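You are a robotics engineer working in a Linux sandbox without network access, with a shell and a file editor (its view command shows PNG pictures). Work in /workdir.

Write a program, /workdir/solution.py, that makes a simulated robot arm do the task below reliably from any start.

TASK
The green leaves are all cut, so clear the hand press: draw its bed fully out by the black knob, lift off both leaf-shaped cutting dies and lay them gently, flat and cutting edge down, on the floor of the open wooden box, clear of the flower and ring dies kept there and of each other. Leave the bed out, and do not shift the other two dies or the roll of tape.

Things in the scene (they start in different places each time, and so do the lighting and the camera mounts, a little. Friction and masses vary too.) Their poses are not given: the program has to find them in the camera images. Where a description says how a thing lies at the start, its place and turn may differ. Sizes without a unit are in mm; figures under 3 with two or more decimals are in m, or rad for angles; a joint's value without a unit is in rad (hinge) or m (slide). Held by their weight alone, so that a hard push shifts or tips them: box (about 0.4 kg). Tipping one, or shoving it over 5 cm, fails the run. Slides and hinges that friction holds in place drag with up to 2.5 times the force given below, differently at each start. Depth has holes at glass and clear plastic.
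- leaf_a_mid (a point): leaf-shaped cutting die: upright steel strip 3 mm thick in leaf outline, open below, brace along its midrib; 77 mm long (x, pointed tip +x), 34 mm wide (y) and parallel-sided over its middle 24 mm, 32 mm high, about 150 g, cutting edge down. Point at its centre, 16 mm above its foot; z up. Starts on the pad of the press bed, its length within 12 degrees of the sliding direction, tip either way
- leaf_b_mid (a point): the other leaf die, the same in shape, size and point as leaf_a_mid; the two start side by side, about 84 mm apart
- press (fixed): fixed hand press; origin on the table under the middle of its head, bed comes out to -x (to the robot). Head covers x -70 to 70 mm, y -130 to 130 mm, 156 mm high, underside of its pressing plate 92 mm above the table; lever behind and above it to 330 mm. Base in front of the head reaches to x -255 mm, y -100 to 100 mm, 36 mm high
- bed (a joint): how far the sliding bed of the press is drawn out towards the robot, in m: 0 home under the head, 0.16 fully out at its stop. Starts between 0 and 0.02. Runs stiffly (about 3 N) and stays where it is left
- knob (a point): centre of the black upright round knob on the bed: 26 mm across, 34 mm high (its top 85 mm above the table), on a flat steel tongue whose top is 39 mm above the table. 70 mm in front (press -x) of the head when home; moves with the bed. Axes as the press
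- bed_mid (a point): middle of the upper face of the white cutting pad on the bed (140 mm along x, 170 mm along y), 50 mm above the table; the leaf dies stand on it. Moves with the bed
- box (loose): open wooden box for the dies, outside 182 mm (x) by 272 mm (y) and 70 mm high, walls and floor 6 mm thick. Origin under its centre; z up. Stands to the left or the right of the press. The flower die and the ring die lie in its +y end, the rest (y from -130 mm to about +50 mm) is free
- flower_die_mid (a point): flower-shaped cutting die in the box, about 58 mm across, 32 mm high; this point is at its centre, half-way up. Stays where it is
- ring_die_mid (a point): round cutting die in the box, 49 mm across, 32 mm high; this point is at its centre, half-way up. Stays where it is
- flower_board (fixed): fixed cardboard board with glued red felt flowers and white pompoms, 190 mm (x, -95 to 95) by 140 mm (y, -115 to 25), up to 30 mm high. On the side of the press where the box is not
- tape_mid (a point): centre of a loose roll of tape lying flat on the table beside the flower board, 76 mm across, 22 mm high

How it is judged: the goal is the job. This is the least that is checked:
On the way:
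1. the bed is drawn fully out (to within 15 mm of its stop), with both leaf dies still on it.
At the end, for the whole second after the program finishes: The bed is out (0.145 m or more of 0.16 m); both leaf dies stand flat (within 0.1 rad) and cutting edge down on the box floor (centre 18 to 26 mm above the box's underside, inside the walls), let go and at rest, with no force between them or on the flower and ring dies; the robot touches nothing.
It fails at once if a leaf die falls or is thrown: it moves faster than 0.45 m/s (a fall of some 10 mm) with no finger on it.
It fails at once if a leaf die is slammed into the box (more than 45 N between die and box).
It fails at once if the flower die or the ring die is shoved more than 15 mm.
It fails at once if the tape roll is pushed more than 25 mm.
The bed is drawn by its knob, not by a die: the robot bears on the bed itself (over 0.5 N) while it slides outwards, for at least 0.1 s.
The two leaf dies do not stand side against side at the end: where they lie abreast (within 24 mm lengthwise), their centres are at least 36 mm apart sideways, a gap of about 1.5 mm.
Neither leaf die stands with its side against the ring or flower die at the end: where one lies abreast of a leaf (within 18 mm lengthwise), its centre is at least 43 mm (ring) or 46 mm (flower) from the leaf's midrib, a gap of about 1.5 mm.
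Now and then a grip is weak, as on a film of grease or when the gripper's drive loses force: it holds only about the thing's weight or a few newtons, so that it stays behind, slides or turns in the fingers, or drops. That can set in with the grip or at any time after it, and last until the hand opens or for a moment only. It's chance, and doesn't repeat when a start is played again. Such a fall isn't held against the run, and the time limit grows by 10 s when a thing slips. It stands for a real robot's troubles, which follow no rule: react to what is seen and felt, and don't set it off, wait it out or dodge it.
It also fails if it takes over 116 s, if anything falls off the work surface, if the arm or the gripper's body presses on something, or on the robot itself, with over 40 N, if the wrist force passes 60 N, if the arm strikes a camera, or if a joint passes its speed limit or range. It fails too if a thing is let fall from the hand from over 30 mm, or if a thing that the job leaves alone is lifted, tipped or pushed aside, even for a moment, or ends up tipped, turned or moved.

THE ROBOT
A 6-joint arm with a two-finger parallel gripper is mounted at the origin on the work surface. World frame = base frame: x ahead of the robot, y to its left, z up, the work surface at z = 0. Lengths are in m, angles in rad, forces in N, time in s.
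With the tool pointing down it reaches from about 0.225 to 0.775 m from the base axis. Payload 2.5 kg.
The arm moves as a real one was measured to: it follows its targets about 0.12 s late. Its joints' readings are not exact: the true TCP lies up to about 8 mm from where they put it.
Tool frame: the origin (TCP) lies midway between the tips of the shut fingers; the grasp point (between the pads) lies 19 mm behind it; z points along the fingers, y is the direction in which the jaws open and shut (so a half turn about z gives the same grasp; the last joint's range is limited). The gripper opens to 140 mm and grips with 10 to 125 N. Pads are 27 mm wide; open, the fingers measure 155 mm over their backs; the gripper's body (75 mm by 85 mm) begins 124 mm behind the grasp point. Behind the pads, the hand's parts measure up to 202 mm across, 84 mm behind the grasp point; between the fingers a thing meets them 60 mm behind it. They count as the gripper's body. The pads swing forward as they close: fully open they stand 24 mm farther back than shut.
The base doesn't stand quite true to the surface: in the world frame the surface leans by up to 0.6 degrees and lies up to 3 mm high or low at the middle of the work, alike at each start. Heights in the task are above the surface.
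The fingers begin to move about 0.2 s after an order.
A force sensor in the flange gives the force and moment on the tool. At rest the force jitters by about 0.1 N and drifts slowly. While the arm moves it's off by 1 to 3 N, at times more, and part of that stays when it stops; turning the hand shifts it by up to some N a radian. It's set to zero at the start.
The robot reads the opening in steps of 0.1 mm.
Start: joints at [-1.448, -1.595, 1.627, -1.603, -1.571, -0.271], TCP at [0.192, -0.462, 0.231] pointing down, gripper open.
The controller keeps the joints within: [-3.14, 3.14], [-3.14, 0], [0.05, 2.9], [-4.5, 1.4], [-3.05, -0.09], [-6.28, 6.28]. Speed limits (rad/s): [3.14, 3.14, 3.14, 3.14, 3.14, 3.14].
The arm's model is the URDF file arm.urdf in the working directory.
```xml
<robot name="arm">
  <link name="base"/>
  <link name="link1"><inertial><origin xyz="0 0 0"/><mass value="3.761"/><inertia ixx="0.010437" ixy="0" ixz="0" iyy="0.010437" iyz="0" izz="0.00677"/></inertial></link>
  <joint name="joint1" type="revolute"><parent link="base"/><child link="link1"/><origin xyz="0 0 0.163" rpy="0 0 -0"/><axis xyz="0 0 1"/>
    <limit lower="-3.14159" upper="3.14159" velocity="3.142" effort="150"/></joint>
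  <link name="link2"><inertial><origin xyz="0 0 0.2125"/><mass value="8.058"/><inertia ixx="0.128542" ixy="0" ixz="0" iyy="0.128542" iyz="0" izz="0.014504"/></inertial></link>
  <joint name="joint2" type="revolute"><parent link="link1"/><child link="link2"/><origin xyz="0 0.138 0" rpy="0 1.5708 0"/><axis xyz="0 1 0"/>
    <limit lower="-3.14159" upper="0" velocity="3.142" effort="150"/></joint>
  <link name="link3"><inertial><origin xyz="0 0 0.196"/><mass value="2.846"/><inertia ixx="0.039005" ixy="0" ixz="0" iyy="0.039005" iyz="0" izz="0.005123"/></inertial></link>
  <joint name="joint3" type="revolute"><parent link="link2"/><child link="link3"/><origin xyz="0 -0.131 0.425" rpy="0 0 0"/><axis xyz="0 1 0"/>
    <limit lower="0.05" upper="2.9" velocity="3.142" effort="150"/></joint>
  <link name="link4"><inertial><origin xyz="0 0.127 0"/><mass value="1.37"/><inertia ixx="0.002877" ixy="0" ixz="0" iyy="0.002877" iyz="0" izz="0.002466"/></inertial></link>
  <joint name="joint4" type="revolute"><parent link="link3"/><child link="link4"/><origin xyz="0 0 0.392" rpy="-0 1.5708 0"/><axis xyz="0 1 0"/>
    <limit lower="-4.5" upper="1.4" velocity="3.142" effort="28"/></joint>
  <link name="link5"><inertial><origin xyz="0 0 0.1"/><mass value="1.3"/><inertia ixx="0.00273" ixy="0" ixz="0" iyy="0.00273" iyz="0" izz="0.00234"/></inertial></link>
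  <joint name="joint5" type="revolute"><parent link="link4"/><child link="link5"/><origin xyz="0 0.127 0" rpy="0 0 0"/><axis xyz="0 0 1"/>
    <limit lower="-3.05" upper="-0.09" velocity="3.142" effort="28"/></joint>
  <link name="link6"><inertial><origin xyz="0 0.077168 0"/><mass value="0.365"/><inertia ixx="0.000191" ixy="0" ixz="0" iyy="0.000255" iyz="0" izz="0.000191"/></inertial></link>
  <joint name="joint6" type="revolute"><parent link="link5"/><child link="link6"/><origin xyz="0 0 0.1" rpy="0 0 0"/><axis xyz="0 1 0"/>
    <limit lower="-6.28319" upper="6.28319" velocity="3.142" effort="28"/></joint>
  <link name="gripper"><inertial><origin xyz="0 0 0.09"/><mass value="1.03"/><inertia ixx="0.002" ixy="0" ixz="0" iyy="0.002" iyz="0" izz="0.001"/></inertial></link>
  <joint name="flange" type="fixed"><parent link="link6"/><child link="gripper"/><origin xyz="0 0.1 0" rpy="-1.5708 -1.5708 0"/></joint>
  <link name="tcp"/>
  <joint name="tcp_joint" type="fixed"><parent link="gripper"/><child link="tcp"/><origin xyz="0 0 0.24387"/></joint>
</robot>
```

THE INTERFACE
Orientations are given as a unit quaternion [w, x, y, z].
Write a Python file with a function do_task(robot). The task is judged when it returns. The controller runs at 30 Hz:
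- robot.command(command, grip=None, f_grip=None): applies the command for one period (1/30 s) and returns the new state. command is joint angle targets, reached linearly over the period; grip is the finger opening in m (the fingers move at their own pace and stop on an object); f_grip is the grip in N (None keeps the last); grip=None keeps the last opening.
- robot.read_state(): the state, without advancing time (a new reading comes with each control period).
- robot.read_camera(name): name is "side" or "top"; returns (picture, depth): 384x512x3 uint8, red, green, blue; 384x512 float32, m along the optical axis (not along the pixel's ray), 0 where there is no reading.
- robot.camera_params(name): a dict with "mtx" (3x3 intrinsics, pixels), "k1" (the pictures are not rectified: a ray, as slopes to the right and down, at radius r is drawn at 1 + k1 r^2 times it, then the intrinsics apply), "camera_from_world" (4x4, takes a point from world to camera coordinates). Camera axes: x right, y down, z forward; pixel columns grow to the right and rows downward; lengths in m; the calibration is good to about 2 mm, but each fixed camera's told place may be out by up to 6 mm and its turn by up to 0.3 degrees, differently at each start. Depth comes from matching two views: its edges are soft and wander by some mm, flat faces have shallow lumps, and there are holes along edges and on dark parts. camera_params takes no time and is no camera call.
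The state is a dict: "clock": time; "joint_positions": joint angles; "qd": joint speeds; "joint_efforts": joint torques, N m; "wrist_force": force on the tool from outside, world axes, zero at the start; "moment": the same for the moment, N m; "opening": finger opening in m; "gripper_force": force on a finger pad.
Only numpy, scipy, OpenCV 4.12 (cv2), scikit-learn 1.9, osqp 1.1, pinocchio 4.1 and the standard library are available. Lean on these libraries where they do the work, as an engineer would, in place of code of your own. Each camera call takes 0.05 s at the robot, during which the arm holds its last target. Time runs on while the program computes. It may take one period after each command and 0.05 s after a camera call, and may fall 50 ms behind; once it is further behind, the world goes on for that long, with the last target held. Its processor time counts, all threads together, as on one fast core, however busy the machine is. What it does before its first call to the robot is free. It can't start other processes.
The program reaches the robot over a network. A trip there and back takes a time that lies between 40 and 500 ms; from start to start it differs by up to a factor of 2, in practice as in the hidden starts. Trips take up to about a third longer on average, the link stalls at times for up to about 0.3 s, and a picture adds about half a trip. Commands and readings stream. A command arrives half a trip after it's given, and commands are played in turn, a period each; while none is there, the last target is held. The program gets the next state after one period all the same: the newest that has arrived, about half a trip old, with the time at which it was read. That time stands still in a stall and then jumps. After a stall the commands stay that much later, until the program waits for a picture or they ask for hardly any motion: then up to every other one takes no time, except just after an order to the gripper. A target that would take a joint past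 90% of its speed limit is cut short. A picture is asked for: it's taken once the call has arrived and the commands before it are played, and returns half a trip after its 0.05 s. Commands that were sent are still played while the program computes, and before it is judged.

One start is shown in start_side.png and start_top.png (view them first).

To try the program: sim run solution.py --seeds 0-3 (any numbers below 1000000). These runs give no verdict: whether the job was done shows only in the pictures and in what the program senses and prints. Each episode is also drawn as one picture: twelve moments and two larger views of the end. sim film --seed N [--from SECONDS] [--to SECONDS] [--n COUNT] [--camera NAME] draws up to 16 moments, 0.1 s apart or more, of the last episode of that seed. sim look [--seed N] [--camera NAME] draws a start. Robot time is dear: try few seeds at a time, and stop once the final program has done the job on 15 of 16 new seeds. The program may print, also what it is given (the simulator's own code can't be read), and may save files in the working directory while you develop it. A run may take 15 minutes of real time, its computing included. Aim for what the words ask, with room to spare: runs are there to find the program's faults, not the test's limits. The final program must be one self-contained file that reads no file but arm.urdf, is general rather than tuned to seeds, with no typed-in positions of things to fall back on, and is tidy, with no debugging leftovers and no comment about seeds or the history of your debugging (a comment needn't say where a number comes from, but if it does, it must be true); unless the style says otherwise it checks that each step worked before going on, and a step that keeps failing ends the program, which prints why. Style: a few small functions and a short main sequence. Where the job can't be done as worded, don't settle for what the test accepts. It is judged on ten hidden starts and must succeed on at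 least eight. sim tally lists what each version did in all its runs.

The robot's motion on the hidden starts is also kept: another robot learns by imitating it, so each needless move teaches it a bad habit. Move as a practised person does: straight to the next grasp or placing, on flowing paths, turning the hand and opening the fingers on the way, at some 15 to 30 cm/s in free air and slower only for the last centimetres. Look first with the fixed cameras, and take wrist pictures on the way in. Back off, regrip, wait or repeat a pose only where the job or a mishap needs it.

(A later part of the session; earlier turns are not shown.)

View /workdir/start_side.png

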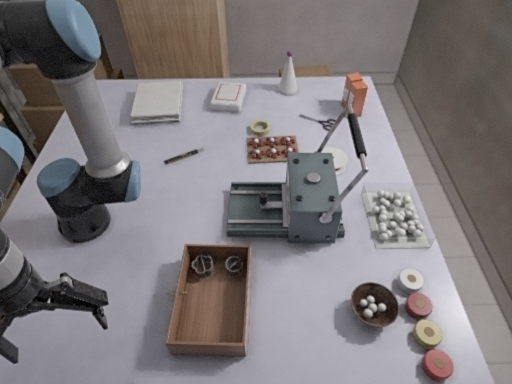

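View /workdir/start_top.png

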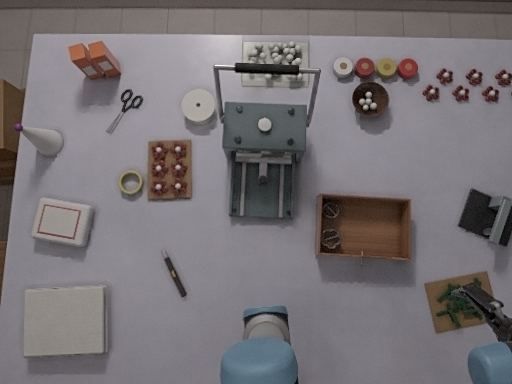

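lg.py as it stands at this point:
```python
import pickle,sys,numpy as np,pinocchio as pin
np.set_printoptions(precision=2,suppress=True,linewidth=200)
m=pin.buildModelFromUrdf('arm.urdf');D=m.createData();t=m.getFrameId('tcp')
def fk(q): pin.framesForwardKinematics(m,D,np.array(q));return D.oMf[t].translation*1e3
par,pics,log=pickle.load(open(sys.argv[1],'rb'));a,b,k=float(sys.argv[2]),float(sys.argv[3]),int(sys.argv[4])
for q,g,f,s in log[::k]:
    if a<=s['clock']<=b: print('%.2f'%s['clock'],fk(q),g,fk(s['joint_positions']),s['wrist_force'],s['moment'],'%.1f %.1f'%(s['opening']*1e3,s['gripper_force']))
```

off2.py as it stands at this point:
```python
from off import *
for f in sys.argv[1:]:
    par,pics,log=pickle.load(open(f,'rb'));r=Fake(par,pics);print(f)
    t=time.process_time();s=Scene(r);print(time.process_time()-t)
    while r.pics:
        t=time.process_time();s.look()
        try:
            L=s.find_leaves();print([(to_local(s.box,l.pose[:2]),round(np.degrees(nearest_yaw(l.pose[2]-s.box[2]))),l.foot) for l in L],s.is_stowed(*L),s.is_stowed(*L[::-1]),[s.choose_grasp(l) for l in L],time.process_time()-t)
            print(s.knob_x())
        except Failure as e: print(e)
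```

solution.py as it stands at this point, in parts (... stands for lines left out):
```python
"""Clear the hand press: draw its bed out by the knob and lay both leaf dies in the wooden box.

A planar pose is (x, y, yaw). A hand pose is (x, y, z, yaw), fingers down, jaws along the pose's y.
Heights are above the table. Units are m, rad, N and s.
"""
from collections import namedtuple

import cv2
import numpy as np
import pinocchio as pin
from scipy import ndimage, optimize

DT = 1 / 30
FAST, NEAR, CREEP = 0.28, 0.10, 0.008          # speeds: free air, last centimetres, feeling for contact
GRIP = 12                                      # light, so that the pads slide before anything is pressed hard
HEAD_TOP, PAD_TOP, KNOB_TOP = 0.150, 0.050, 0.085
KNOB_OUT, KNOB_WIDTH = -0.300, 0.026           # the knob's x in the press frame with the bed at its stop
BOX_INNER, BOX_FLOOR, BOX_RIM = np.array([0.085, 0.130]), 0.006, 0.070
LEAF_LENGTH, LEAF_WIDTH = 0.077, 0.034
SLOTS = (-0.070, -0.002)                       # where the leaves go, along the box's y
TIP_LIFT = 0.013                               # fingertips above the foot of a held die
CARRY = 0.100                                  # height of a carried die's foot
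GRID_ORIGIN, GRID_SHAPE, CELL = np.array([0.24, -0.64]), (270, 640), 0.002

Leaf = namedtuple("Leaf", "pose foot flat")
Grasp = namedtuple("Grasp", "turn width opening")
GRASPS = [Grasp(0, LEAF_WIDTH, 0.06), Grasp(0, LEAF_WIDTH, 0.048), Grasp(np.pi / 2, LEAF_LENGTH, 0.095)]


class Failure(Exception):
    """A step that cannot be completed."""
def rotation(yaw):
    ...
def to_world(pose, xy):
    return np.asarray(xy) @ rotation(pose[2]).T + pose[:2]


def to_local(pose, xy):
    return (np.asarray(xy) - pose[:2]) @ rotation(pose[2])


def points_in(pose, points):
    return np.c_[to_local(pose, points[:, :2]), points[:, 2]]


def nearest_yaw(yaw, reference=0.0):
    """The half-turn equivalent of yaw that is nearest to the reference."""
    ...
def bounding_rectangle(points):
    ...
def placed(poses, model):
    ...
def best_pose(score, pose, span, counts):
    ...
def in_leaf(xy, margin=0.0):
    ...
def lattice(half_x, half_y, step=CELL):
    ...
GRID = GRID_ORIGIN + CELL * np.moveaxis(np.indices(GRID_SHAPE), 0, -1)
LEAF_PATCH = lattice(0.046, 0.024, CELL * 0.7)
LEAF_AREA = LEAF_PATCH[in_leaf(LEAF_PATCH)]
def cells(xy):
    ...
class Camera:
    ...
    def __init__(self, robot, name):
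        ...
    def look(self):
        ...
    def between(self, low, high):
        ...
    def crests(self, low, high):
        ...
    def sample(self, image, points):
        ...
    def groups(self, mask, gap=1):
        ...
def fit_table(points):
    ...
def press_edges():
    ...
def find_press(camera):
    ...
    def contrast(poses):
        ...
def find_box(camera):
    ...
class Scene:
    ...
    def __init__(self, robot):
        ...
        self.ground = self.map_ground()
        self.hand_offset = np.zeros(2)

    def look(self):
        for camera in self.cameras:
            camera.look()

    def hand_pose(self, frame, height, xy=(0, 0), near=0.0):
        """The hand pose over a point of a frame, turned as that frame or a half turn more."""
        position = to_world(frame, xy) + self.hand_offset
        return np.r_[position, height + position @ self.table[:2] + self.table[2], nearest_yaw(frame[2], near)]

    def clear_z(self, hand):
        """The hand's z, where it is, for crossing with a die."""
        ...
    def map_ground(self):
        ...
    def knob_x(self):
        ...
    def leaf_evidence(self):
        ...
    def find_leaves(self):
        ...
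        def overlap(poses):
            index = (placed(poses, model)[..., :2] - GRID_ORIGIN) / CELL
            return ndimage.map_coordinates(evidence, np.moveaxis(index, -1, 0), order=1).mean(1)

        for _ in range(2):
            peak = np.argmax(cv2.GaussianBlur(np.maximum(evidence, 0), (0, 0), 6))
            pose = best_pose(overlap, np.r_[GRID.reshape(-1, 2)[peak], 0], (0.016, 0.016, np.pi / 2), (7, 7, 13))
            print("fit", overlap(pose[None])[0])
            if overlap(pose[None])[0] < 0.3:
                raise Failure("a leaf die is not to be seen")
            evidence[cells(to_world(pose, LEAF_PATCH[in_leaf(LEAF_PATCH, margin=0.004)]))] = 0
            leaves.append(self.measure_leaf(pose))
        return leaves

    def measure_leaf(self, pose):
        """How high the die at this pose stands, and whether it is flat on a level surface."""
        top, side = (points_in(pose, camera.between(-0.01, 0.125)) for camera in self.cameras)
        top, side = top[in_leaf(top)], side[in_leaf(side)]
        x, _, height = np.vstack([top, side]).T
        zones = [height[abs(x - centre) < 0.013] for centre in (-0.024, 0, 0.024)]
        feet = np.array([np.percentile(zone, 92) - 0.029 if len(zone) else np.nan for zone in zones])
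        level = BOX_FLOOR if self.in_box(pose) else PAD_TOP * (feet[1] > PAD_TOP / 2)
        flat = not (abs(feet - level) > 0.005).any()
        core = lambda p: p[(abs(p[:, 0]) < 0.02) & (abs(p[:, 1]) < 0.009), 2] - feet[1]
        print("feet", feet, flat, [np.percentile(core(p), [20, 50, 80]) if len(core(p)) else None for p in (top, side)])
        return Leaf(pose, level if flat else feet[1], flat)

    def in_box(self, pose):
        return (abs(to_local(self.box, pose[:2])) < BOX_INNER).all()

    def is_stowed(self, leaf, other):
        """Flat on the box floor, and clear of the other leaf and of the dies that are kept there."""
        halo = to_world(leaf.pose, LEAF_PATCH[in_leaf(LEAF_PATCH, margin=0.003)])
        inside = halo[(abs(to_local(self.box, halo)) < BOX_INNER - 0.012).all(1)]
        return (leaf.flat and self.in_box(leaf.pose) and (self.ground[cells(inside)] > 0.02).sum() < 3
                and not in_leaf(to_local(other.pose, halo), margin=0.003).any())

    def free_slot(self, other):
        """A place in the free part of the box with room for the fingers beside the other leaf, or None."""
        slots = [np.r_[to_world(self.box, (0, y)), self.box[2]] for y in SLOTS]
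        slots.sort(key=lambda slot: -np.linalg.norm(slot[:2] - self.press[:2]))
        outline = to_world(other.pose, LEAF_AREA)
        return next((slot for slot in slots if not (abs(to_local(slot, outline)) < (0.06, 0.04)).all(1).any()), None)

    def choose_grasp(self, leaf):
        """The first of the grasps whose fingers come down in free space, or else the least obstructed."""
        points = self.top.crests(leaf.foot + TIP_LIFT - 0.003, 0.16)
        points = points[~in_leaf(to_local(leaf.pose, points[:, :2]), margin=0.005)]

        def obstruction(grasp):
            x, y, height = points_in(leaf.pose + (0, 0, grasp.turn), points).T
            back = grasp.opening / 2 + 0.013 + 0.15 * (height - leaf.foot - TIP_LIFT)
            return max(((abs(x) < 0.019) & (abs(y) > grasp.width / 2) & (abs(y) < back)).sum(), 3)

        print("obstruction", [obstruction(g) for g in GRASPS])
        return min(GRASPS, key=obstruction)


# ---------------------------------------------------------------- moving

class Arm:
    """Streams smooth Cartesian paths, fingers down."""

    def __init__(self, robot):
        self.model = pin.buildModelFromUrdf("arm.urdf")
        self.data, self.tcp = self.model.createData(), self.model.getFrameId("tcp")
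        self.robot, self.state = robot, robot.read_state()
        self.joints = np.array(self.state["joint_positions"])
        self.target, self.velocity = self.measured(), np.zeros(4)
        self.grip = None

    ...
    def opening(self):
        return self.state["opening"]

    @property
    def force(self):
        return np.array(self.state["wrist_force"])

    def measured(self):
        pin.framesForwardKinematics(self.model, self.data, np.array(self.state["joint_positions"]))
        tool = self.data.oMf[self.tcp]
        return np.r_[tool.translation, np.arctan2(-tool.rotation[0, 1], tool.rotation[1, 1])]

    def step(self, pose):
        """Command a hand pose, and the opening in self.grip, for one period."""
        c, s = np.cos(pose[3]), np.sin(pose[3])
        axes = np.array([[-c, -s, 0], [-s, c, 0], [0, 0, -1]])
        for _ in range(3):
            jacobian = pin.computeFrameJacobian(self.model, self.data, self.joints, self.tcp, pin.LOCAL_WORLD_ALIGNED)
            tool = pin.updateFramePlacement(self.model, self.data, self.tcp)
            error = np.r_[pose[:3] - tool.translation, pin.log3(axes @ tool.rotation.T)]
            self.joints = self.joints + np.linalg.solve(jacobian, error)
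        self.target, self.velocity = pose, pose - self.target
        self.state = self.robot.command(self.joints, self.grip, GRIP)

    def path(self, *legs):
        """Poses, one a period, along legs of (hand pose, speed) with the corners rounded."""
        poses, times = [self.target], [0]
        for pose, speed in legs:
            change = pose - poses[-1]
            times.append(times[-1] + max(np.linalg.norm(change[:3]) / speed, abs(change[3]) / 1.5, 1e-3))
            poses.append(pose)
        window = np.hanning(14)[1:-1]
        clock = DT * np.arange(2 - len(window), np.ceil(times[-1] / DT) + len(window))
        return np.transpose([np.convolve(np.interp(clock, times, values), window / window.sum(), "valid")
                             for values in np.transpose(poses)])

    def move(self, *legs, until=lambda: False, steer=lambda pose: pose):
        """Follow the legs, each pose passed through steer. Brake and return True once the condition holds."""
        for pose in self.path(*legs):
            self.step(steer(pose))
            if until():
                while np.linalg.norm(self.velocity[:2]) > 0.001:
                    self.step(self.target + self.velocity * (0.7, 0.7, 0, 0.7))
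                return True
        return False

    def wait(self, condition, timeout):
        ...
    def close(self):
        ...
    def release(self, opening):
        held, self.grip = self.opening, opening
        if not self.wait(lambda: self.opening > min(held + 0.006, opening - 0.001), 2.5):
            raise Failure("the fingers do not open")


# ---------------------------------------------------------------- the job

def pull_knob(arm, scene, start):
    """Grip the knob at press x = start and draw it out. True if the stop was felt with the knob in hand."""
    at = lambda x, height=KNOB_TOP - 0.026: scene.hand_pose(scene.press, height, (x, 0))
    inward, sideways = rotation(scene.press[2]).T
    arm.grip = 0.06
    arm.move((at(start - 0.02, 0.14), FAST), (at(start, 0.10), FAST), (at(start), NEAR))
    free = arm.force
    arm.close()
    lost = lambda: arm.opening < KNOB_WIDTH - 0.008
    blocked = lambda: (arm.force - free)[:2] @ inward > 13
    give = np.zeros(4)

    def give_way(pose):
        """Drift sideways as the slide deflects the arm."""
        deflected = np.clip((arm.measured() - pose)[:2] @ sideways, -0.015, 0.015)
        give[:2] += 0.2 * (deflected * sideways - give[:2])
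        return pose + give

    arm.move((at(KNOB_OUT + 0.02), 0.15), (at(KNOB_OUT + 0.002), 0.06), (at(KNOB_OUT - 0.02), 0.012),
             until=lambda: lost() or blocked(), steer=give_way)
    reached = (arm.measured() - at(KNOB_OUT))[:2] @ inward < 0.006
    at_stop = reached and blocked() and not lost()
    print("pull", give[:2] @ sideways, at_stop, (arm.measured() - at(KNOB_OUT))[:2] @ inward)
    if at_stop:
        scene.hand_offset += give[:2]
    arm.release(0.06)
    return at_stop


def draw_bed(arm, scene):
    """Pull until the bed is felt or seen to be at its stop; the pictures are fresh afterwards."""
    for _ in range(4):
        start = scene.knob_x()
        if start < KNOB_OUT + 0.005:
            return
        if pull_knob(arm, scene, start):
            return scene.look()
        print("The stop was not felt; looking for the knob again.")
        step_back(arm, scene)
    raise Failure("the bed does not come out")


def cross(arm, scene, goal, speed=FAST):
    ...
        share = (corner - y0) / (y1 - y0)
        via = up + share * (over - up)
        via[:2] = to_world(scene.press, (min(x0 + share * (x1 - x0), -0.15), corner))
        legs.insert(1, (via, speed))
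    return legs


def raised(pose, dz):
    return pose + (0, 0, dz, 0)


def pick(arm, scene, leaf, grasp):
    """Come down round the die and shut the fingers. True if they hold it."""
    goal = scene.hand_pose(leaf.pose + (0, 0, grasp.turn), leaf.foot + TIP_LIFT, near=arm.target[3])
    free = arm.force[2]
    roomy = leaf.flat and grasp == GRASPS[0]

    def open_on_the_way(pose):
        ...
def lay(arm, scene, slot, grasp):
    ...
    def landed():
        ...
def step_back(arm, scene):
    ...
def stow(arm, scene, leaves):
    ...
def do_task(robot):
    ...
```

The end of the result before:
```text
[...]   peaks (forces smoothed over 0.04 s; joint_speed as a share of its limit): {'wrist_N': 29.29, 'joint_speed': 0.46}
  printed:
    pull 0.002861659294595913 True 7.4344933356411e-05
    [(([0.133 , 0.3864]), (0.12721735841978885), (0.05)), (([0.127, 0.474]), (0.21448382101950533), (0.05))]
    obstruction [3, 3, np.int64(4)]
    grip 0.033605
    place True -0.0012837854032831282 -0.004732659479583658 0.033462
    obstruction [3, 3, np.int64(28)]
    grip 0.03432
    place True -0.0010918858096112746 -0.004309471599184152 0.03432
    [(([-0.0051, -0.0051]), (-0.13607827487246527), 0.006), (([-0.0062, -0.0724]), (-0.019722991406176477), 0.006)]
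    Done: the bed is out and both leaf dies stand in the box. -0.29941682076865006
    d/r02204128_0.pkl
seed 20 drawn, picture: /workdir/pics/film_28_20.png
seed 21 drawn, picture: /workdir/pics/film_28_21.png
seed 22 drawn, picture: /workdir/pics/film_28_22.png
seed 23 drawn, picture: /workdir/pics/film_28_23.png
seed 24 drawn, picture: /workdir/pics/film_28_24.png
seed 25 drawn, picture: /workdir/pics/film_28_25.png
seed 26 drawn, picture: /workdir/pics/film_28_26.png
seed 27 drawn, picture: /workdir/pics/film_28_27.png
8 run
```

```bash
cd /workdir; cat > pk.py <<'E'
import pickle,sys,numpy as np
for f in sys.argv[1:]:
    par,pics,log=pickle.load(open(f,'rb'));F=np.array([l[3]['wrist_force'] for l in log]);T=np.array([l[3]['clock'] for l in log])
    st=[i for i in range(1,len(log)) if log[i][1]==0 and log[i-1][1]!=0]+[len(log)];o=[]
    for a,b in zip(st,st[1:]):
        n=np.linalg.norm(F[a:b]-F[a],axis=1);k=n[40:].argmax()+40
        o.append('close %.0f, end %.0f @%.1f'%(n[:40].max(),n[k],T[a+k]))
    print(f,' | '.join(o))
E
python3 pk.py $(ls -t d/r*.pkl | head -8); python3 lg.py d/r02f07d73_0.pkl 16 19.5 2;  python3 lg.py d/r010c7b7f_0.pkl 4 8 3
```

```text
d/r02d7f654_0.pkl close 7, end 27 @7.8 | close 6, end 31 @16.4 | close 12, end 3 @21.0 | close 9, end 26 @29.4
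d/r0223a127_0.pkl close 28, end 21 @7.4 | close 4, end 20 @15.3 | close 8, end 22 @23.6
d/r02204128_0.pkl close 28, end 24 @7.2 | close 5, end 31 @16.4 | close 4, end 26 @26.4
d/r02f07d73_0.pkl close 26, end 25 @6.9 | close 5, end 22 @16.4 | close 5, end 35 @27.0
d/r010c7b7f_0.pkl close 28, end 25 @5.0 | close 4, end 23 @15.8 | close 4, end 34 @25.7
d/r02195798_0.pkl close 9, end 28 @7.1 | close 4, end 27 @16.1 | close 4, end 23 @25.9
d/r0174236d_0.pkl close 26, end 22 @6.7 | close 5, end 21 @16.1 | close 5, end 22 @25.7
d/r0345125a_0.pkl close 28, end 23 @6.8 | close 7, end 22 @15.1 | close 9, end 24 @23.6
16.04 [ 560.67 -472.47    8.  ] 0.048 [ 560.78 -472.59   11.04] [0.42 2.   7.42] [0.52 0.35 0.05] 33.6 13.4
16.11 [ 560.67 -472.47    8.  ] 0.048 [ 560.93 -472.74   10.94] [-0.43  2.64 11.19] [0.75 0.5  0.05] 33.6 13.7
16.18 [ 560.67 -472.47    8.  ] 0.048 [ 561.09 -472.93   10.84] [-0.74  3.15 15.41] [0.98 0.67 0.05] 33.6 14.1
16.25 [ 560.67 -472.47    8.  ] 0.048 [ 561.18 -473.1    10.68] [-1.06  2.71 17.55] [0.92 0.86 0.09] 33.6 14.1
16.32 [ 560.67 -472.47    8.  ] 0.048 [ 561.26 -473.26   10.53] [-1.9   3.19 18.77] [0.93 1.07 0.08] 33.6 13.7
16.37 [ 560.67 -472.47    8.  ] 0.048 [ 561.32 -473.34   10.49] [-2.24  3.99 21.57] [1.13 1.23 0.07] 33.6 13.9
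16.44 [ 560.67 -472.47    8.  ] 0.048 [ 561.32 -473.36   10.47] [-2.81  4.57 22.26] [1.38 1.39 0.08] 33.6 13.9
16.48 [ 560.67 -472.47    8.  ] 0.048 [ 561.32 -473.35   10.45] [2.07 0.87 5.65] [-0.03  0.03  0.03] 34.5 1.5
16.57 [ 560.67 -472.47    8.06] 0.048 [ 560.69 -472.51    8.3 ] [1.63 0.3  0.47] [ 0.01 -0.02  0.04] 47.9 0.0
16.65 [ 560.67 -472.47    9.07] 0.048 [ 560.67 -472.46    8.05] [1.7  1.1  0.05] [ 0.   -0.01  0.03] 48.0 0.0
16.72 [ 560.67 -472.47   12.82] 0.048 [ 560.67 -472.47    8.01] [1.8  0.56 0.15] [ 0.   -0.02  0.03] 48.0 0.0
16.78 [ 560.67 -472.47   20.5 ] 0.048 [ 560.67 -472.47    8.  ] [1.55 1.15 0.27] [ 0.01 -0.01  0.03] 48.0 0.0
16.85 [ 560.67 -472.47   31.67] 0.048 [ 560.67 -472.47    8.  ] [1.91 0.82 0.37] [-0.   -0.02  0.03] 48.0 0.0
16.91 [ 560.67 -472.47   44.67] 0.048 [ 560.67 -472.47    8.02] [1.79 0.86 0.28] [ 0.   -0.02  0.03] 48.0 0.0
16.98 [ 560.67 -472.47   58.  ] 0.048 [ 560.62 -472.41    8.27] [ 1.57  0.62 -0.11] [-0.   -0.02  0.03] 48.0 0.0
17.02 [ 560.67 -472.45   71.32] 0.048 [ 560.57 -472.37    9.18] [ 2.1   0.96 -1.05] [ 0.   -0.01  0.03] 48.0 0.0
17.12 [ 560.61 -471.7    84.11] 0.048 [ 560.47 -472.25   14.48] [ 1.84  1.24 -1.99] [0.01 0.02 0.04] 48.0 0.0
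17.18 [ 560.33 -468.03   94.84] 0.06 [ 560.47 -472.26   22.38] [ 2.09  0.78 -1.08] [0.01 0.   0.04] 48.0 0.0
17.23 [ 559.66 -459.29  101.95] 0.06 [ 560.52 -472.3    28.89] [ 1.1   1.63 -1.53] [0.01 0.01 0.04] 48.0 0.0
17.29 [ 558.58 -445.26  105.29] 0.06 [ 560.63 -472.43   40.96] [ 1.04  0.71 -0.98] [0.   0.   0.04] 48.0 0.0
17.36 [ 557.24 -427.78  106.18] 0.06 [ 560.72 -472.53   53.95] [ 1.81  1.48 -1.31] [0.   0.01 0.02] 48.0 0.0
17.44 [ 555.82 -409.22  106.31] 0.06 [ 560.81 -472.33   70.39] [ 1.06  0.52 -0.44] [-0.04  0.    0.04] 48.0 0.0
17.50 [ 554.39 -390.61  106.39] 0.06 [ 560.7  -471.35   81.31] [ 1.76  0.33 -0.37] [-0.12  0.01  0.04] 48.0 0.0
17.57 [ 552.96 -372.    106.48] 0.06 [ 560.31 -466.81   93.05] [ 1.9  -0.64  0.48] [-0.2   0.    0.04] 48.0 0.0
17.64 [ 551.53 -353.39  106.56] 0.06 [ 559.61 -458.01  100.09] [ 1.72 -0.24  0.5 ] [-0.2  -0.01  0.03] 55.9 0.0
17.71 [ 550.11 -334.78  106.65] 0.06 [ 558.65 -444.65  103.96] [ 2.5  -0.98  1.18] [-0.14 -0.01  0.02] 59.9 0.0
17.77 [ 548.68 -316.17  106.73] 0.06 [ 557.45 -428.1   105.57] [2.16 0.58 0.06] [-0.06 -0.01  0.02] 60.1 0.0
17.82 [ 547.25 -297.55  106.82] 0.06 [ 556.64 -416.95  106.02] [1.78 0.5  0.64] [-0.03 -0.01  0.02] 60.1 0.0
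17.92 [ 545.82 -278.94  106.9 ] 0.06 [ 554.59 -389.34  106.47] [ 2.51 -0.74  0.86] [-0.01 -0.01  0.02] 60.1 0.0
17.98 [ 544.4  -260.33  106.99] 0.06 [ 553.36 -373.08  106.6 ] [2.79 0.6  0.24] [-0.   -0.    0.03] 60.1 0.0
18.02 [ 542.97 -241.72  107.07] 0.06 [ 552.3  -359.13  106.68] [1.07 0.73 0.11] [-0.    0.01  0.03] 60.1 0.0
18.11 [ 541.54 -223.11  107.15] 0.06 [ 550.52 -335.85  106.8 ] [1.04 1.53 0.24] [ 0.   -0.01  0.04] 60.1 0.0
18.18 [ 540.11 -204.49  107.24] 0.06 [ 548.91 -314.9   106.88] [ 1.68  1.27 -0.29] [ 0.   -0.01  0.04] 60.1 0.0
18.21 [ 538.68 -185.88  107.32] 0.06 [ 548.38 -307.92  106.92] [ 0.91  1.98 -0.75] [ 0.01 -0.    0.03] 60.1 0.0
18.32 [ 537.26 -167.27  107.41] 0.06 [ 546.06 -277.65  107.04] [ 2.03  0.92 -1.15] [ 0.   -0.    0.02] 60.1 0.0
18.38 [ 535.83 -148.66  107.49] 0.06 [ 544.63 -259.03  107.1 ] [ 1.4   0.86 -0.88] [0.   0.02 0.03] 60.1 0.0
18.44 [ 534.4  -130.05  107.58] 0.06 [ 543.38 -242.75  107.18] [1.19 1.32 0.84] [ 0.   -0.    0.03] 60.1 0.0
18.49 [ 532.99 -111.43  107.66] 0.06 [ 542.31 -228.79  107.23] [2.37 1.07 0.17] [-0.    0.    0.03] 60.1 0.0
18.58 [531.64 -92.82 107.74] 0.06 [ 540.35 -203.19  107.33] [1.32 0.69 0.09] [0.01 0.01 0.03] 60.1 0.0
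18.62 [530.42 -74.19 107.83] 0.06 [ 539.46 -191.55  107.39] [ 1.48  1.46 -0.77] [ 0.01 -0.    0.03] 60.1 0.0
18.72 [529.34 -55.56 107.91] 0.06 [ 537.5  -165.96  107.5 ] [2.27 0.36 0.05] [-0.   -0.01  0.02] 60.1 0.0
18.78 [528.35 -36.92 108.  ] 0.06 [ 536.08 -147.34  107.57] [2.11 1.38 0.59] [-0.    0.01  0.02] 60.1 0.0
18.83 [527.4  -18.28 108.08] 0.06 [ 535.   -133.39  107.63] [1.39 2.23 0.2 ] [0.   0.01 0.03] 60.1 0.0
18.91 [526.45   0.37 108.17] 0.06 [ 533.44 -112.45  107.72] [ 1.7  -0.08  0.32] [0.   0.   0.03] 60.1 0.0
18.98 [525.49  19.01 108.25] 0.06 [531.95 -91.51 107.8 ] [ 2.2   0.59 -0.24] [-0.    0.01  0.02] 60.1 0.0
19.05 [524.54  37.65 108.34] 0.06 [530.75 -72.9  107.88] [ 2.05  0.76 -0.04] [-0.   -0.01  0.04] 60.1 0.0
19.07 [523.59  56.29 108.42] 0.06 [530.34 -65.91 107.92] [ 1.38  0.67 -0.83] [-0.    0.01  0.03] 60.1 0.0
19.18 [522.64  74.83 108.43] 0.06 [528.67 -35.65 108.04] [2.7  1.14 1.04] [-0.01  0.    0.02] 60.1 0.0
19.24 [521.77  91.95 107.42] 0.06 [527.83 -19.35 108.12] [ 3.95  0.63 -0.38] [-0.01  0.01  0.01] 60.1 0.0
19.31 [521.1  105.18 103.68] 0.06 [526.87  -0.72 108.21] [ 2.04 -0.41 -1.41] [-0.01  0.01  0.01] 60.1 0.0
19.38 [520.7  112.91  96.6 ] 0.06 [525.91  17.92 108.28] [ 1.91  0.99 -0.9 ] [-0.01  0.    0.03] 60.1 0.0
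19.45 [520.55 115.83  87.54] 0.06 [524.83  38.88 108.37] [2.79 1.66 0.59] [0.   0.01 0.03] 60.1 0.0
4.09 [473.81 -58.22  56.58] 0.0 [473.7  -58.19  57.02] [ 4.07 -4.61  0.16] [-0.05 -0.04 -0.13] 60.1 0.0
4.17 [473.81 -58.22  56.58] 0.0 [473.76 -58.21  56.66] [ 4.34 -4.72  0.43] [-0.04 -0.03 -0.13] 60.1 0.0
4.29 [473.81 -58.22  56.58] 0.0 [473.8  -58.21  56.58] [ 2.78 -3.09  6.66] [ 1.85  0.07 -0.14] 37.8 4.5
4.39 [473.68 -57.44  56.58] 0.0 [474.31 -55.58  56.85] [ 2.84 18.21 14.59] [ 7.66  0.22 -0.06] 31.0 11.1
4.49 [470.52 -55.93  56.6 ] 0.0 [474.34 -55.42  56.87] [ 3.51 18.13 14.02] [ 7.64  0.17 -0.08] 30.6 11.1
4.59 [461.04 -53.82  56.66] 0.0 [474.35 -55.4   56.88] [ 3.23 18.04 13.92] [ 7.63  0.17 -0.07] 30.6 11.1
4.69 [447.08 -51.25  56.74] 0.0 [474.35 -55.35  56.88] [ 3.29 17.81 14.08] [ 7.61  0.16 -0.07] 30.5 11.1
4.79 [432.32 -48.58  56.83] 0.0 [474.25 -54.66  56.98] [10.33 17.27  9.71] [ 7.34 -1.98 -0.18] 29.0 11.3
4.88 [417.6  -45.63  56.93] 0.0 [471.97 -53.49  57.06] [15.83 17.26  5.78] [ 7.15 -3.64 -0.23] 27.3 11.5
4.99 [402.89 -42.64  57.02] 0.0 [462.91 -51.36  57.18] [16.13 16.86  6.16] [ 7.13 -3.73 -0.24] 25.9 11.5
5.09 [388.18 -39.65  57.11] 0.0 [449.97 -48.95  57.31] [15.65 16.69  6.23] [ 6.92 -3.62 -0.23] 25.3 11.5
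5.19 [373.44 -36.86  57.2 ] 0.0 [435.54 -46.57  57.44] [14.58 14.06  6.56] [ 6.25 -3.45 -0.24] 25.3 11.5
5.29 [359.14 -34.31  57.29] 0.0 [420.82 -44.1   57.58] [14.29 11.01  6.32] [ 5.19 -3.27 -0.22] 25.3 11.5
5.38 [347.5  -32.26  57.36] 0.0 [408.52 -42.01  57.69] [13.82  7.08  4.84] [ 4.19 -3.11 -0.22] 25.3 11.5
5.47 [339.61 -30.85  57.41] 0.0 [393.74 -39.51  57.82] [12.32  4.14  5.65] [ 3.06 -2.93 -0.19] 25.3 11.5
5.59 [333.8  -29.81  57.44] 0.0 [376.51 -36.66  57.95] [12.68  1.03  4.98] [ 2.11 -2.76 -0.2 ] 25.3 11.6
5.69 [329.56 -29.05  57.47] 0.0 [362.41 -34.35  58.07] [10.69 -0.1   6.14] [ 1.61 -2.53 -0.19] 25.3 11.6
5.78 [327.32 -28.66  57.48] 0.0 [351.57 -32.59  58.15] [10.56 -1.27  7.46] [ 1.26 -2.33 -0.18] 25.3 11.7
5.89 [326.06 -28.44  57.49] 0.0 [342.29 -31.08  58.21] [11.46 -1.66  6.58] [ 0.95 -2.28 -0.18] 25.3 11.8
5.97 [324.88 -28.24  57.5 ] 0.0 [337.02 -30.21  58.25] [11.15 -2.63  7.44] [ 0.77 -2.23 -0.18] 25.3 11.8
6.09 [323.69 -28.04  57.51] 0.0 [331.71 -29.35  58.28] [10.47 -3.19  8.21] [ 0.62 -2.14 -0.18] 25.3 11.9
6.16 [322.51 -27.86  57.51] 0.0 [329.88 -29.07  58.35] [10.65 -3.3   9.27] [ 0.55 -2.13 -0.18] 25.3 12.0
6.28 [321.32 -27.67  57.52] 0.0 [327.76 -28.73  58.36] [10.57 -2.89 10.09] [ 0.51 -2.17 -0.17] 25.3 12.0
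6.38 [320.14 -27.48  57.53] 0.0 [326.5  -28.53  58.37] [10.5  -3.51  9.75] [ 0.48 -2.16 -0.18] 25.3 12.0
6.49 [318.95 -27.29  57.54] 0.0 [325.79 -28.39  58.48] [24.5  -7.17 -4.65] [-0.65 -6.57 -0.16] 25.2 11.9
6.56 [318.95 -27.29  57.54] 0.06 [325.44 -28.36  58.55] [28.04 -8.04 -6.64] [-0.95 -7.7  -0.14] 25.2 12.0
6.69 [318.95 -27.29  57.54] 0.06 [324.21 -28.18  58.75] [28.52 -6.61 -3.95] [-0.79 -8.01 -0.14] 25.2 12.1
6.78 [318.95 -27.29  57.54] 0.06 [323.26 -28.03  58.85] [29.03 -6.57 -2.66] [-0.7  -8.12 -0.15] 25.2 12.2
6.89 [318.95 -27.29  57.54] 0.06 [322.27 -27.87  58.93] [29.07 -6.5  -2.17] [-0.66 -8.16 -0.14] 25.2 12.2
6.98 [318.95 -27.29  57.54] 0.06 [322.04 -27.85  58.96] [28.84 -6.62 -1.89] [-0.66 -8.17 -0.14] 25.2 12.2
8.00 [318.95 -27.29  57.59] 0.06 [318.95 -27.29  57.54] [ 4.22 -4.8   0.16] [-0.05 -0.04 -0.14] 60.1 0.0
```

```bash
cd /workdir; cp solution.py v1.py; python3 - <<'E'
s=open('solution.py').read()
def rep(a,b,n=1):
    global s
    assert s.count(a)>=1,a
    s=s.replace(a,b)
rep("from collections import namedtuple","from collections import deque, namedtuple")
rep('''FAST, NEAR, CREEP = 0.28, 0.10, 0.008          # speeds: free air, last centimetres, feeling for contact
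GRIP = 12 ''','''FAST, LADEN, NEAR = 0.28, 0.20, 0.10           # speeds: empty hand, with a die or straight up, closing in
GRIP = 10 ''')
rep('"pose foot flat"','"pose foot flat fallen"')
rep('''    def hand_pose(self, frame, height, xy=(0, 0), near=0.0):
        """The hand pose over a point of a frame, turned as that frame or a half turn more."""''','''    def hand_pose(self, frame, height, xy=(0, 0)):
        """The hand pose over a point of a frame, turned as that frame."""''')
rep("nearest_yaw(frame[2], near)]","frame[2]]")
rep('''            print("fit", overlap(pose[None])[0])
''','')
a=s.index('    def measure_leaf');b=s.index('    def in_box')
s=s[:a]+'''    def measure_leaf(self, pose):
        """How the die at this pose stands, from the heights seen within its outline."""
        top, side = (points_in(pose, camera.between(-0.01, 0.125)) for camera in self.cameras)
        x, _, height = np.vstack([top[in_leaf(top)], side[in_leaf(side)]]).T
        thirds = [height[abs(x - centre) < 0.013] for centre in (0, -0.024, 0.024)]
        feet = [np.percentile(third, 92) - LEAF_SEEN_HEIGHT for third in thirds if len(third)]
        level = BOX_FLOOR if self.in_box(pose) else PAD_TOP * (feet[0] > PAD_TOP / 2)
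        flat = abs(max(feet) - level) < 0.0045
        foot = level if flat else feet[0]
        # From above, a die on its side is solid, one upside down is hollow, and an upright one is in between.
        core = top[(abs(top[:, :2]) < (0.02, 0.009)).all(1), 2] - foot
        low, high = np.percentile(core, (20, 80)) if len(core) > 20 else (0, LEAF_SEEN_HEIGHT)
        on_side = low > 0.02 and high - low < 0.0075
        hollow = level < PAD_TOP and high < 0.0115
        print("feet", np.array(feet), low, high)
        return Leaf(pose, foot, flat, on_side or hollow)

'''+s[b:]
rep("SLOTS = (","LEAF_SEEN_HEIGHT = 0.029                       # the depth pictures round off its thin, 32 mm high strip\nSLOTS = (")
rep("return (leaf.flat and self.in_box","return (leaf.flat and not leaf.fallen and self.in_box")
a=s.index('    def choose_grasp');b=s.index('# ---------------------------------------------------------------- moving')
s=s[:a]+'''    def choose_grasp(self, leaf):
        """The first grasp whose fingers come down in free space, or else the least obstructed; and which it is."""
        tip = leaf.foot + TIP_LIFT
        points = self.top.crests(tip - 0.003, 0.16)
        points = points[~in_leaf(to_local(leaf.pose, points[:, :2]), margin=0.005)]

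        def obstruction(grasp):
            x, y, height = abs(points_in(leaf.pose + (0, 0, grasp.turn), points)).T
            back = grasp.opening / 2 + np.interp(height - tip, (0, 0.045, 0.08), (0.013, 0.018, 0.038))
            return max(((x < 0.021) & (y > grasp.width / 2) & (y < back)).sum() - 4, 0)

        print("obstruction", [obstruction(g) for g in GRASPS])
        grasp = min(GRASPS, key=obstruction)
        return grasp, obstruction(grasp) == 0


'''+s[b:]
rep('''        self.grip = None
''','''        self.grip, self.lifts = None, deque([0.0], maxlen=45)
''')
rep('''    def measured(self):''','''    @property
    def bump(self):
        """Upward force on the hand, over its level of the last moments."""
        return self.lifts[-1] - np.median(self.lifts)

    def measured(self):''')
rep('''self.grip, GRIP)
''','''self.grip, GRIP)
        self.lifts.append(self.force[2])
''')
rep('''            change = pose - poses[-1]
''','''            pose = np.r_[pose[:3], nearest_yaw(pose[3], poses[-1][3])]
            change = pose - poses[-1]
''')
rep('''                while np.linalg.norm(self.velocity[:2]) > 0.001:
                    self.step(self.target + self.velocity * (0.7, 0.7, 0, 0.7))
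                return True
        return False
''','''                self.velocity[2] = max(self.velocity[2], 0)
                while np.linalg.norm(self.velocity) > 0.001:
                    self.step(self.target + 0.7 * self.velocity)
                return True
        return False

    def feel_down(self, lowest, lead, until):
        """Sink to z = lowest, at most lead below the last reading: no delay can then make it press hard."""
        for _ in range(round(20 / DT)):
            z = self.measured()[2]
            if until():
                return True
            if z < lowest + 0.0005:
                break
            sink = np.clip(self.target[2] - max(z - lead, lowest), 0, 0.02 * DT)
            self.step(raised(self.target, -sink))
        return False
''')
rep('''def raised(pose, dz):
    return pose + (0, 0, dz, 0)


''','')
rep('''def points_in(''','''def raised(hand, dz):
    return hand + (0, 0, dz, 0)


def points_in(''')
a=s.index('def pull_knob');b=s.index('def draw_bed')
s=s[:a]+'''def pull_knob(arm, scene, start):
    """Grip the knob at press x = start and draw it out. True if the stop was felt with the knob in hand."""
    at = lambda x, height=KNOB_TOP - 0.026: scene.hand_pose(scene.press, height, (x, 0))
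    inward, sideways = rotation(scene.press[2]).T
    arm.grip = 0.06
    arm.move((at(start - 0.02, 0.14), FAST), (at(start, 0.10), FAST), (at(start), NEAR))
    free, give = arm.force, np.zeros(4)
    arm.close()
    lost = lambda: arm.opening < KNOB_WIDTH - 0.008
    near_stop = lambda: (arm.measured() - at(KNOB_OUT))[:2] @ inward < 0.006
    blocked = lambda: (arm.force - free)[:2] @ inward > (12 if near_stop() else 30)

    def give_way(pose):
        """Drift sideways to where the knob is: it deflects the arm, and holds one finger open."""
        offset = (arm.measured() - pose)[:2] @ sideways
        offset += np.sign(offset) * max(arm.opening - KNOB_WIDTH, 0) / 2
        give[:2] += 0.2 * (np.clip(offset, -0.015, 0.015) * sideways - give[:2])
        return pose + give

    arm.move((at(KNOB_OUT + 0.02), 0.15), (at(KNOB_OUT + 0.002), 0.06), (at(KNOB_OUT - 0.02), 0.01),
             until=lambda: lost() or blocked(), steer=give_way)
    at_stop = near_stop() and blocked() and not lost()
    print("pull", give[:2] @ sideways, at_stop, (arm.measured() - at(KNOB_OUT))[:2] @ inward)
    if at_stop:
        scene.hand_offset += give[:2]
    arm.release(0.06)
    return at_stop


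'''+s[b:]
a=s.index('def cross')
s=s[:a]+'''def cross(arm, scene, goal, speed):
    """Legs that rise and cross to above the goal, keeping hand and die in front of the press head."""
    up = np.r_[arm.target[:2], max(arm.target[2], scene.clear_z(arm.target)), arm.target[3]]
    over = np.r_[goal[:2], scene.clear_z(goal), nearest_yaw(goal[3], up[3])]
    legs = [(up, LADEN), (over, speed)]
    (x0, y0), (x1, y1) = to_local(scene.press, [up[:2], over[:2]])
    corner = np.copysign(0.15, y0 + y1)
    if (y0 - corner) * (y1 - corner) < 0:
        share = (corner - y0) / (y1 - y0)
        via = up + share * (over - up)
        via[:2] = to_world(scene.press, (min(x0 + share * (x1 - x0), -0.15), corner))
        legs.insert(1, (via, speed))
    return legs


def pick(arm, scene, leaf, grasp, roomy):
    """Come down round the die, feeling the way if it is tight there, and grip. True if the die is held."""
    goal = scene.hand_pose(leaf.pose + (0, 0, grasp.turn), leaf.foot + TIP_LIFT)
    struck = lambda: arm.bump > 12

    def open_on_the_way(pose):
        if pose[2] > scene.clear_z(pose) - 0.02:
            arm.grip = grasp.opening
        return pose

    if not roomy:
        descent = []
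    elif leaf.flat and grasp == GRASPS[0]:
        descent = [(raised(goal, 0.025), LADEN), (goal, NEAR)]
    else:
        descent = [(raised(goal, 0.03), NEAR)]
    if arm.move(*cross(arm, scene, goal, FAST), *descent, until=struck, steer=open_on_the_way):
        return False
    if arm.target[2] > goal[2] + 0.001 and arm.feel_down(goal[2], 0.0035, struck):
        return False
    arm.close()
    print("grip", arm.opening)
    return arm.opening > grasp.width - 0.008


def lay(arm, scene, slot, grasp):
    """Carry the die to the slot, set it down and let go. True if the floor was felt where it should be."""
    rest = scene.hand_pose(slot + (0, 0, grasp.turn), BOX_FLOOR + TIP_LIFT)
    lost = lambda: arm.opening < grasp.width - 0.008
    # The last centimetres are slow enough to stop short of a die that has dropped under the fingers.
    descent = [(raised(rest, 0.04), LADEN), (raised(rest, 0.026), 0.045), (raised(rest, 0.002), 0.02)]
    early = arm.move(*cross(arm, scene, rest, LADEN), *descent, until=lambda: lost() or arm.bump > 15)
    felt = not early and arm.feel_down(rest[2] - 0.006, 0.0015, lambda: lost() or arm.bump > 4)
    print("place", early, felt, arm.measured()[2] - rest[2], arm.target[2] - rest[2], arm.opening)
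    if lost():
        return False
    if arm.measured()[2] > rest[2] + 0.028:
        raise Failure("the die met something on its way into the box")
    arm.release(grasp.width + 0.014)
    return felt


def step_back(arm, scene):
    """Lift the hand, draw it in so that the cameras see past it, and look."""
    x, y, z, yaw = arm.target
    z = max(z, scene.clear_z(arm.target))
    arm.move((np.r_[x, y, z, yaw], LADEN), (np.r_[max(x - 0.18, 0.28), y, z + 0.02, yaw], FAST))
    scene.look()


def stow_round(arm, scene):
    """Move the dies that the last pictures show out of place, up to the first mishap. True if there are none."""
    leaves = sorted(scene.find_leaves(), key=lambda leaf: np.linalg.norm(leaf.pose[:2] - scene.box[:2]))
    print([(to_local(scene.box, l.pose[:2]), nearest_yaw(l.pose[2] - scene.box[2]), l[1:]) for l in leaves])
    astray = [i for i in (0, 1) if not scene.is_stowed(leaves[i], leaves[1 - i])]
    todo = [i for i in astray if not leaves[i].fallen]
    if astray and not todo:
        raise Failure("a leaf die has fallen over, and this program cannot right it")
    if todo and scene.free_slot(leaves[1 - todo[0]]) is None:
        todo = [1 - todo[0], todo[0]]
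    for i in todo:
        slot = scene.free_slot(leaves[1 - i])
        if slot is None:
            raise Failure("there is no room in the box")
        grasp, roomy = scene.choose_grasp(leaves[i])
        if not (pick(arm, scene, leaves[i], grasp, roomy) and lay(arm, scene, slot, grasp)):
            print("A die did not arrive as it should; looking again.")
            break
        leaves[i] = Leaf(slot, BOX_FLOOR, True, False)
    return not todo


def stow_leaves(arm, scene):
    for _ in range(7):
        if stow_round(arm, scene):
            return
        step_back(arm, scene)
        scene.track_box()
    raise Failure("the leaf dies keep ending up out of place")


def do_task(robot):
    try:
        scene, arm = Scene(robot), Arm(robot)
        draw_bed(arm, scene)
        stow_leaves(arm, scene)
        if scene.knob_x() > KNOB_OUT + 0.01:
            raise Failure("the bed has not stayed out")
        print("Done: the bed is out and both leaf dies stand in the box.")
    except Failure as failure:
        print("Stopped:", failure)
'''
rep('''    def hand_pose(self''','''    def track_box(self):
        """Follow the box, should a falling die have nudged it."""
        seen = find_box(self.top)
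        self.box = np.r_[seen[:2], nearest_yaw(seen[2], self.box[2])]

    def hand_pose(self''')
open('solution.py','w').write(s)
E
sed -i 's/g=0.036 if/g=0.040 if/;s/else 0.028/else 0.030/' inj.py
sed -i 's/\[s.choose_grasp(l) for l in L\],//; s/,l.foot) for/,l[1:]) for/' off2.py
OMP_NUM_THREADS=1 OPENBLAS_NUM_THREADS=1 python3 off2.py d/r*.pkl > o.txt; grep -c feet o.txt; grep -B3 -E "False_?, (np.)?(True|False)|True_?\)\)" o.txt | sed 's/np.float64//g;s/array//g' | cut -c1-220| head -90; python3 - <<'E'
import re,numpy as np
R=[[float(x) for x in re.findall(r'-?\d+\.?\d*(?:e-?\d+)?',l)] for l in open('/workdir/o.txt') if l.startswith('feet')]
R=np.array([r for r in R if len(r)==5])
for n,m in(('pad',R[:,0]>.03),('low',R[:,0]<.03)):
    print(n,m.sum(),'maxfeet',np.sort(R[m,:3].max(1))[[0,1,2,3,-12,-10,-9,-8,-2,-1]],'high',np.sort(R[m,4])[:6].round(4))
E
```

```text
93
the knob is not to be seen
feet [0.0067 0.0056 0.0039] 0.024368842641359505 0.028637420802078952
feet [0.0061 0.0052 0.0074] 0.015596745662224508 0.0251782515827717
[(([0.0226, 0.2281]), 15, ((0.006704854731261371), np.False_, np.True_)), (([-0.0032, -0.0731]), 2, (0.006, np.True_, np.False_))] False True 0.14696688200000096
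-0.30001238632964594
feet [0.0126 0.011  0.0101] 0.02387580039102432 0.028152450086958773
feet [0.0065 0.0049 0.0073] 0.014493498823123096 0.027398267160786888
[(([-0.0032, -0.0025]), -3, ((0.012574311086662123), np.False_, np.True_)), (([-0.0028, -0.0731]), 4, (0.006, np.True_, np.False_))] False True 0.14694693000000036
-0.3003560510774465
feet [0.0121 0.0112 0.009 ] 0.023050458932638584 0.0271131555289101
feet [0.0061 0.0052 0.0068] 0.013251049752782742 0.026035635886769413
[(([ 0.001 , -0.0065]), -6, ((0.012144510144380272), np.False_, np.True_)), (([-0.0028, -0.0725]), 0, (0.006, np.True_, np.False_))] False True 0.1522227419999993
-0.2996030004064873
feet [0.0121 0.0111 0.0093] 0.0231118552091409 0.026662118460681037
feet [0.0067 0.0054 0.0074] 0.018239345388739725 0.027332404606998453
[(([ 0.0011, -0.0005]), -6, ((0.012136163439207582), np.False_, np.True_)), (([-0.0032, -0.0725]), 0, (0.006, np.True_, np.False_))] False True 0.1416601550000003
-0.29976105480495285
feet [0.0123 0.0116 0.0097] 0.02402037010472227 0.027974617576808303
feet [0.0068 0.006  0.0071] 0.015447584073967676 0.02690940410917774
[(([-0.0002, -0.0031]), -1, ((0.012273384932549484), np.False_, np.True_)), (([-0.003 , -0.0725]), 0, (0.006, np.True_, np.False_))] False True 0.15006022799999919
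-0.2992988415618634
feet [0.0129 0.0123 0.0094] 0.023211328016672517 0.028050836989553688
feet [0.0065 0.0055 0.0084] 0.0154087452786001 0.02643105001046657
[(([-0.0001, -0.0005]), -1, ((0.012877958598968547), np.False_, np.True_)), (([-0.0034, -0.0713]), -1, (0.006, np.True_, np.False_))] False True 0.14804222100000075
--
-0.2919034817370313
feet [0.0123 0.0114 0.0107] 0.02483831638570407 0.028743392850793578
feet [0.0503 0.0493 0.0483] 0.00864377638688469 0.02036380349690172
[(([ 0.0399, -0.0181]), 37, ((0.012305034342913173), np.False_, np.True_)), (([0.1068, 0.3382]), -25, ((0.05), np.True_, np.False_))] False False 0.09621831500000155
-0.2975589336857731
feet [0.0132 0.0122 0.0094] 0.022492644861761914 0.028692834426218613
feet [0.0072 0.0047 0.0077] 0.011439237984964002 0.022141619240875272
[(([ 0.0046, -0.0741]), -5, ((0.013163727322471511), np.False_, np.True_)), (([ 0.0001, -0.006 ]), 3, (0.006, np.True_, np.False_))] False True 0.0964601029999983
--
-0.295526404993315
feet [0.0068 0.0065 0.0027] 0.013278071544626945 0.022151828424270825
feet [-0.0033 -0.0002 -0.0052] 0.0020450238847382445 0.00670139398031713
[(([0.0041, 0.0029]), 0, (0.006, np.True_, np.False_)), (([ 0.0033, -0.161 ]), -22, ((0.0), np.True_, np.True_))] True False 0.09886932499999901
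pad 42 maxfeet [0.0495 0.0496 0.0497 0.0498 0.0512 0.0512 0.0513 0.0513 0.0522 0.0522] high [0.0144 0.0158 0.0174 0.0174 0.0178 0.018 ]
low 51 maxfeet [-0.0002  0.0008  0.0055  0.0055  0.0076  0.008   0.0082  0.0084  0.0129
  0.0132] high [0.0067 0.0199 0.0221 0.0222 0.0223 0.0229]
```

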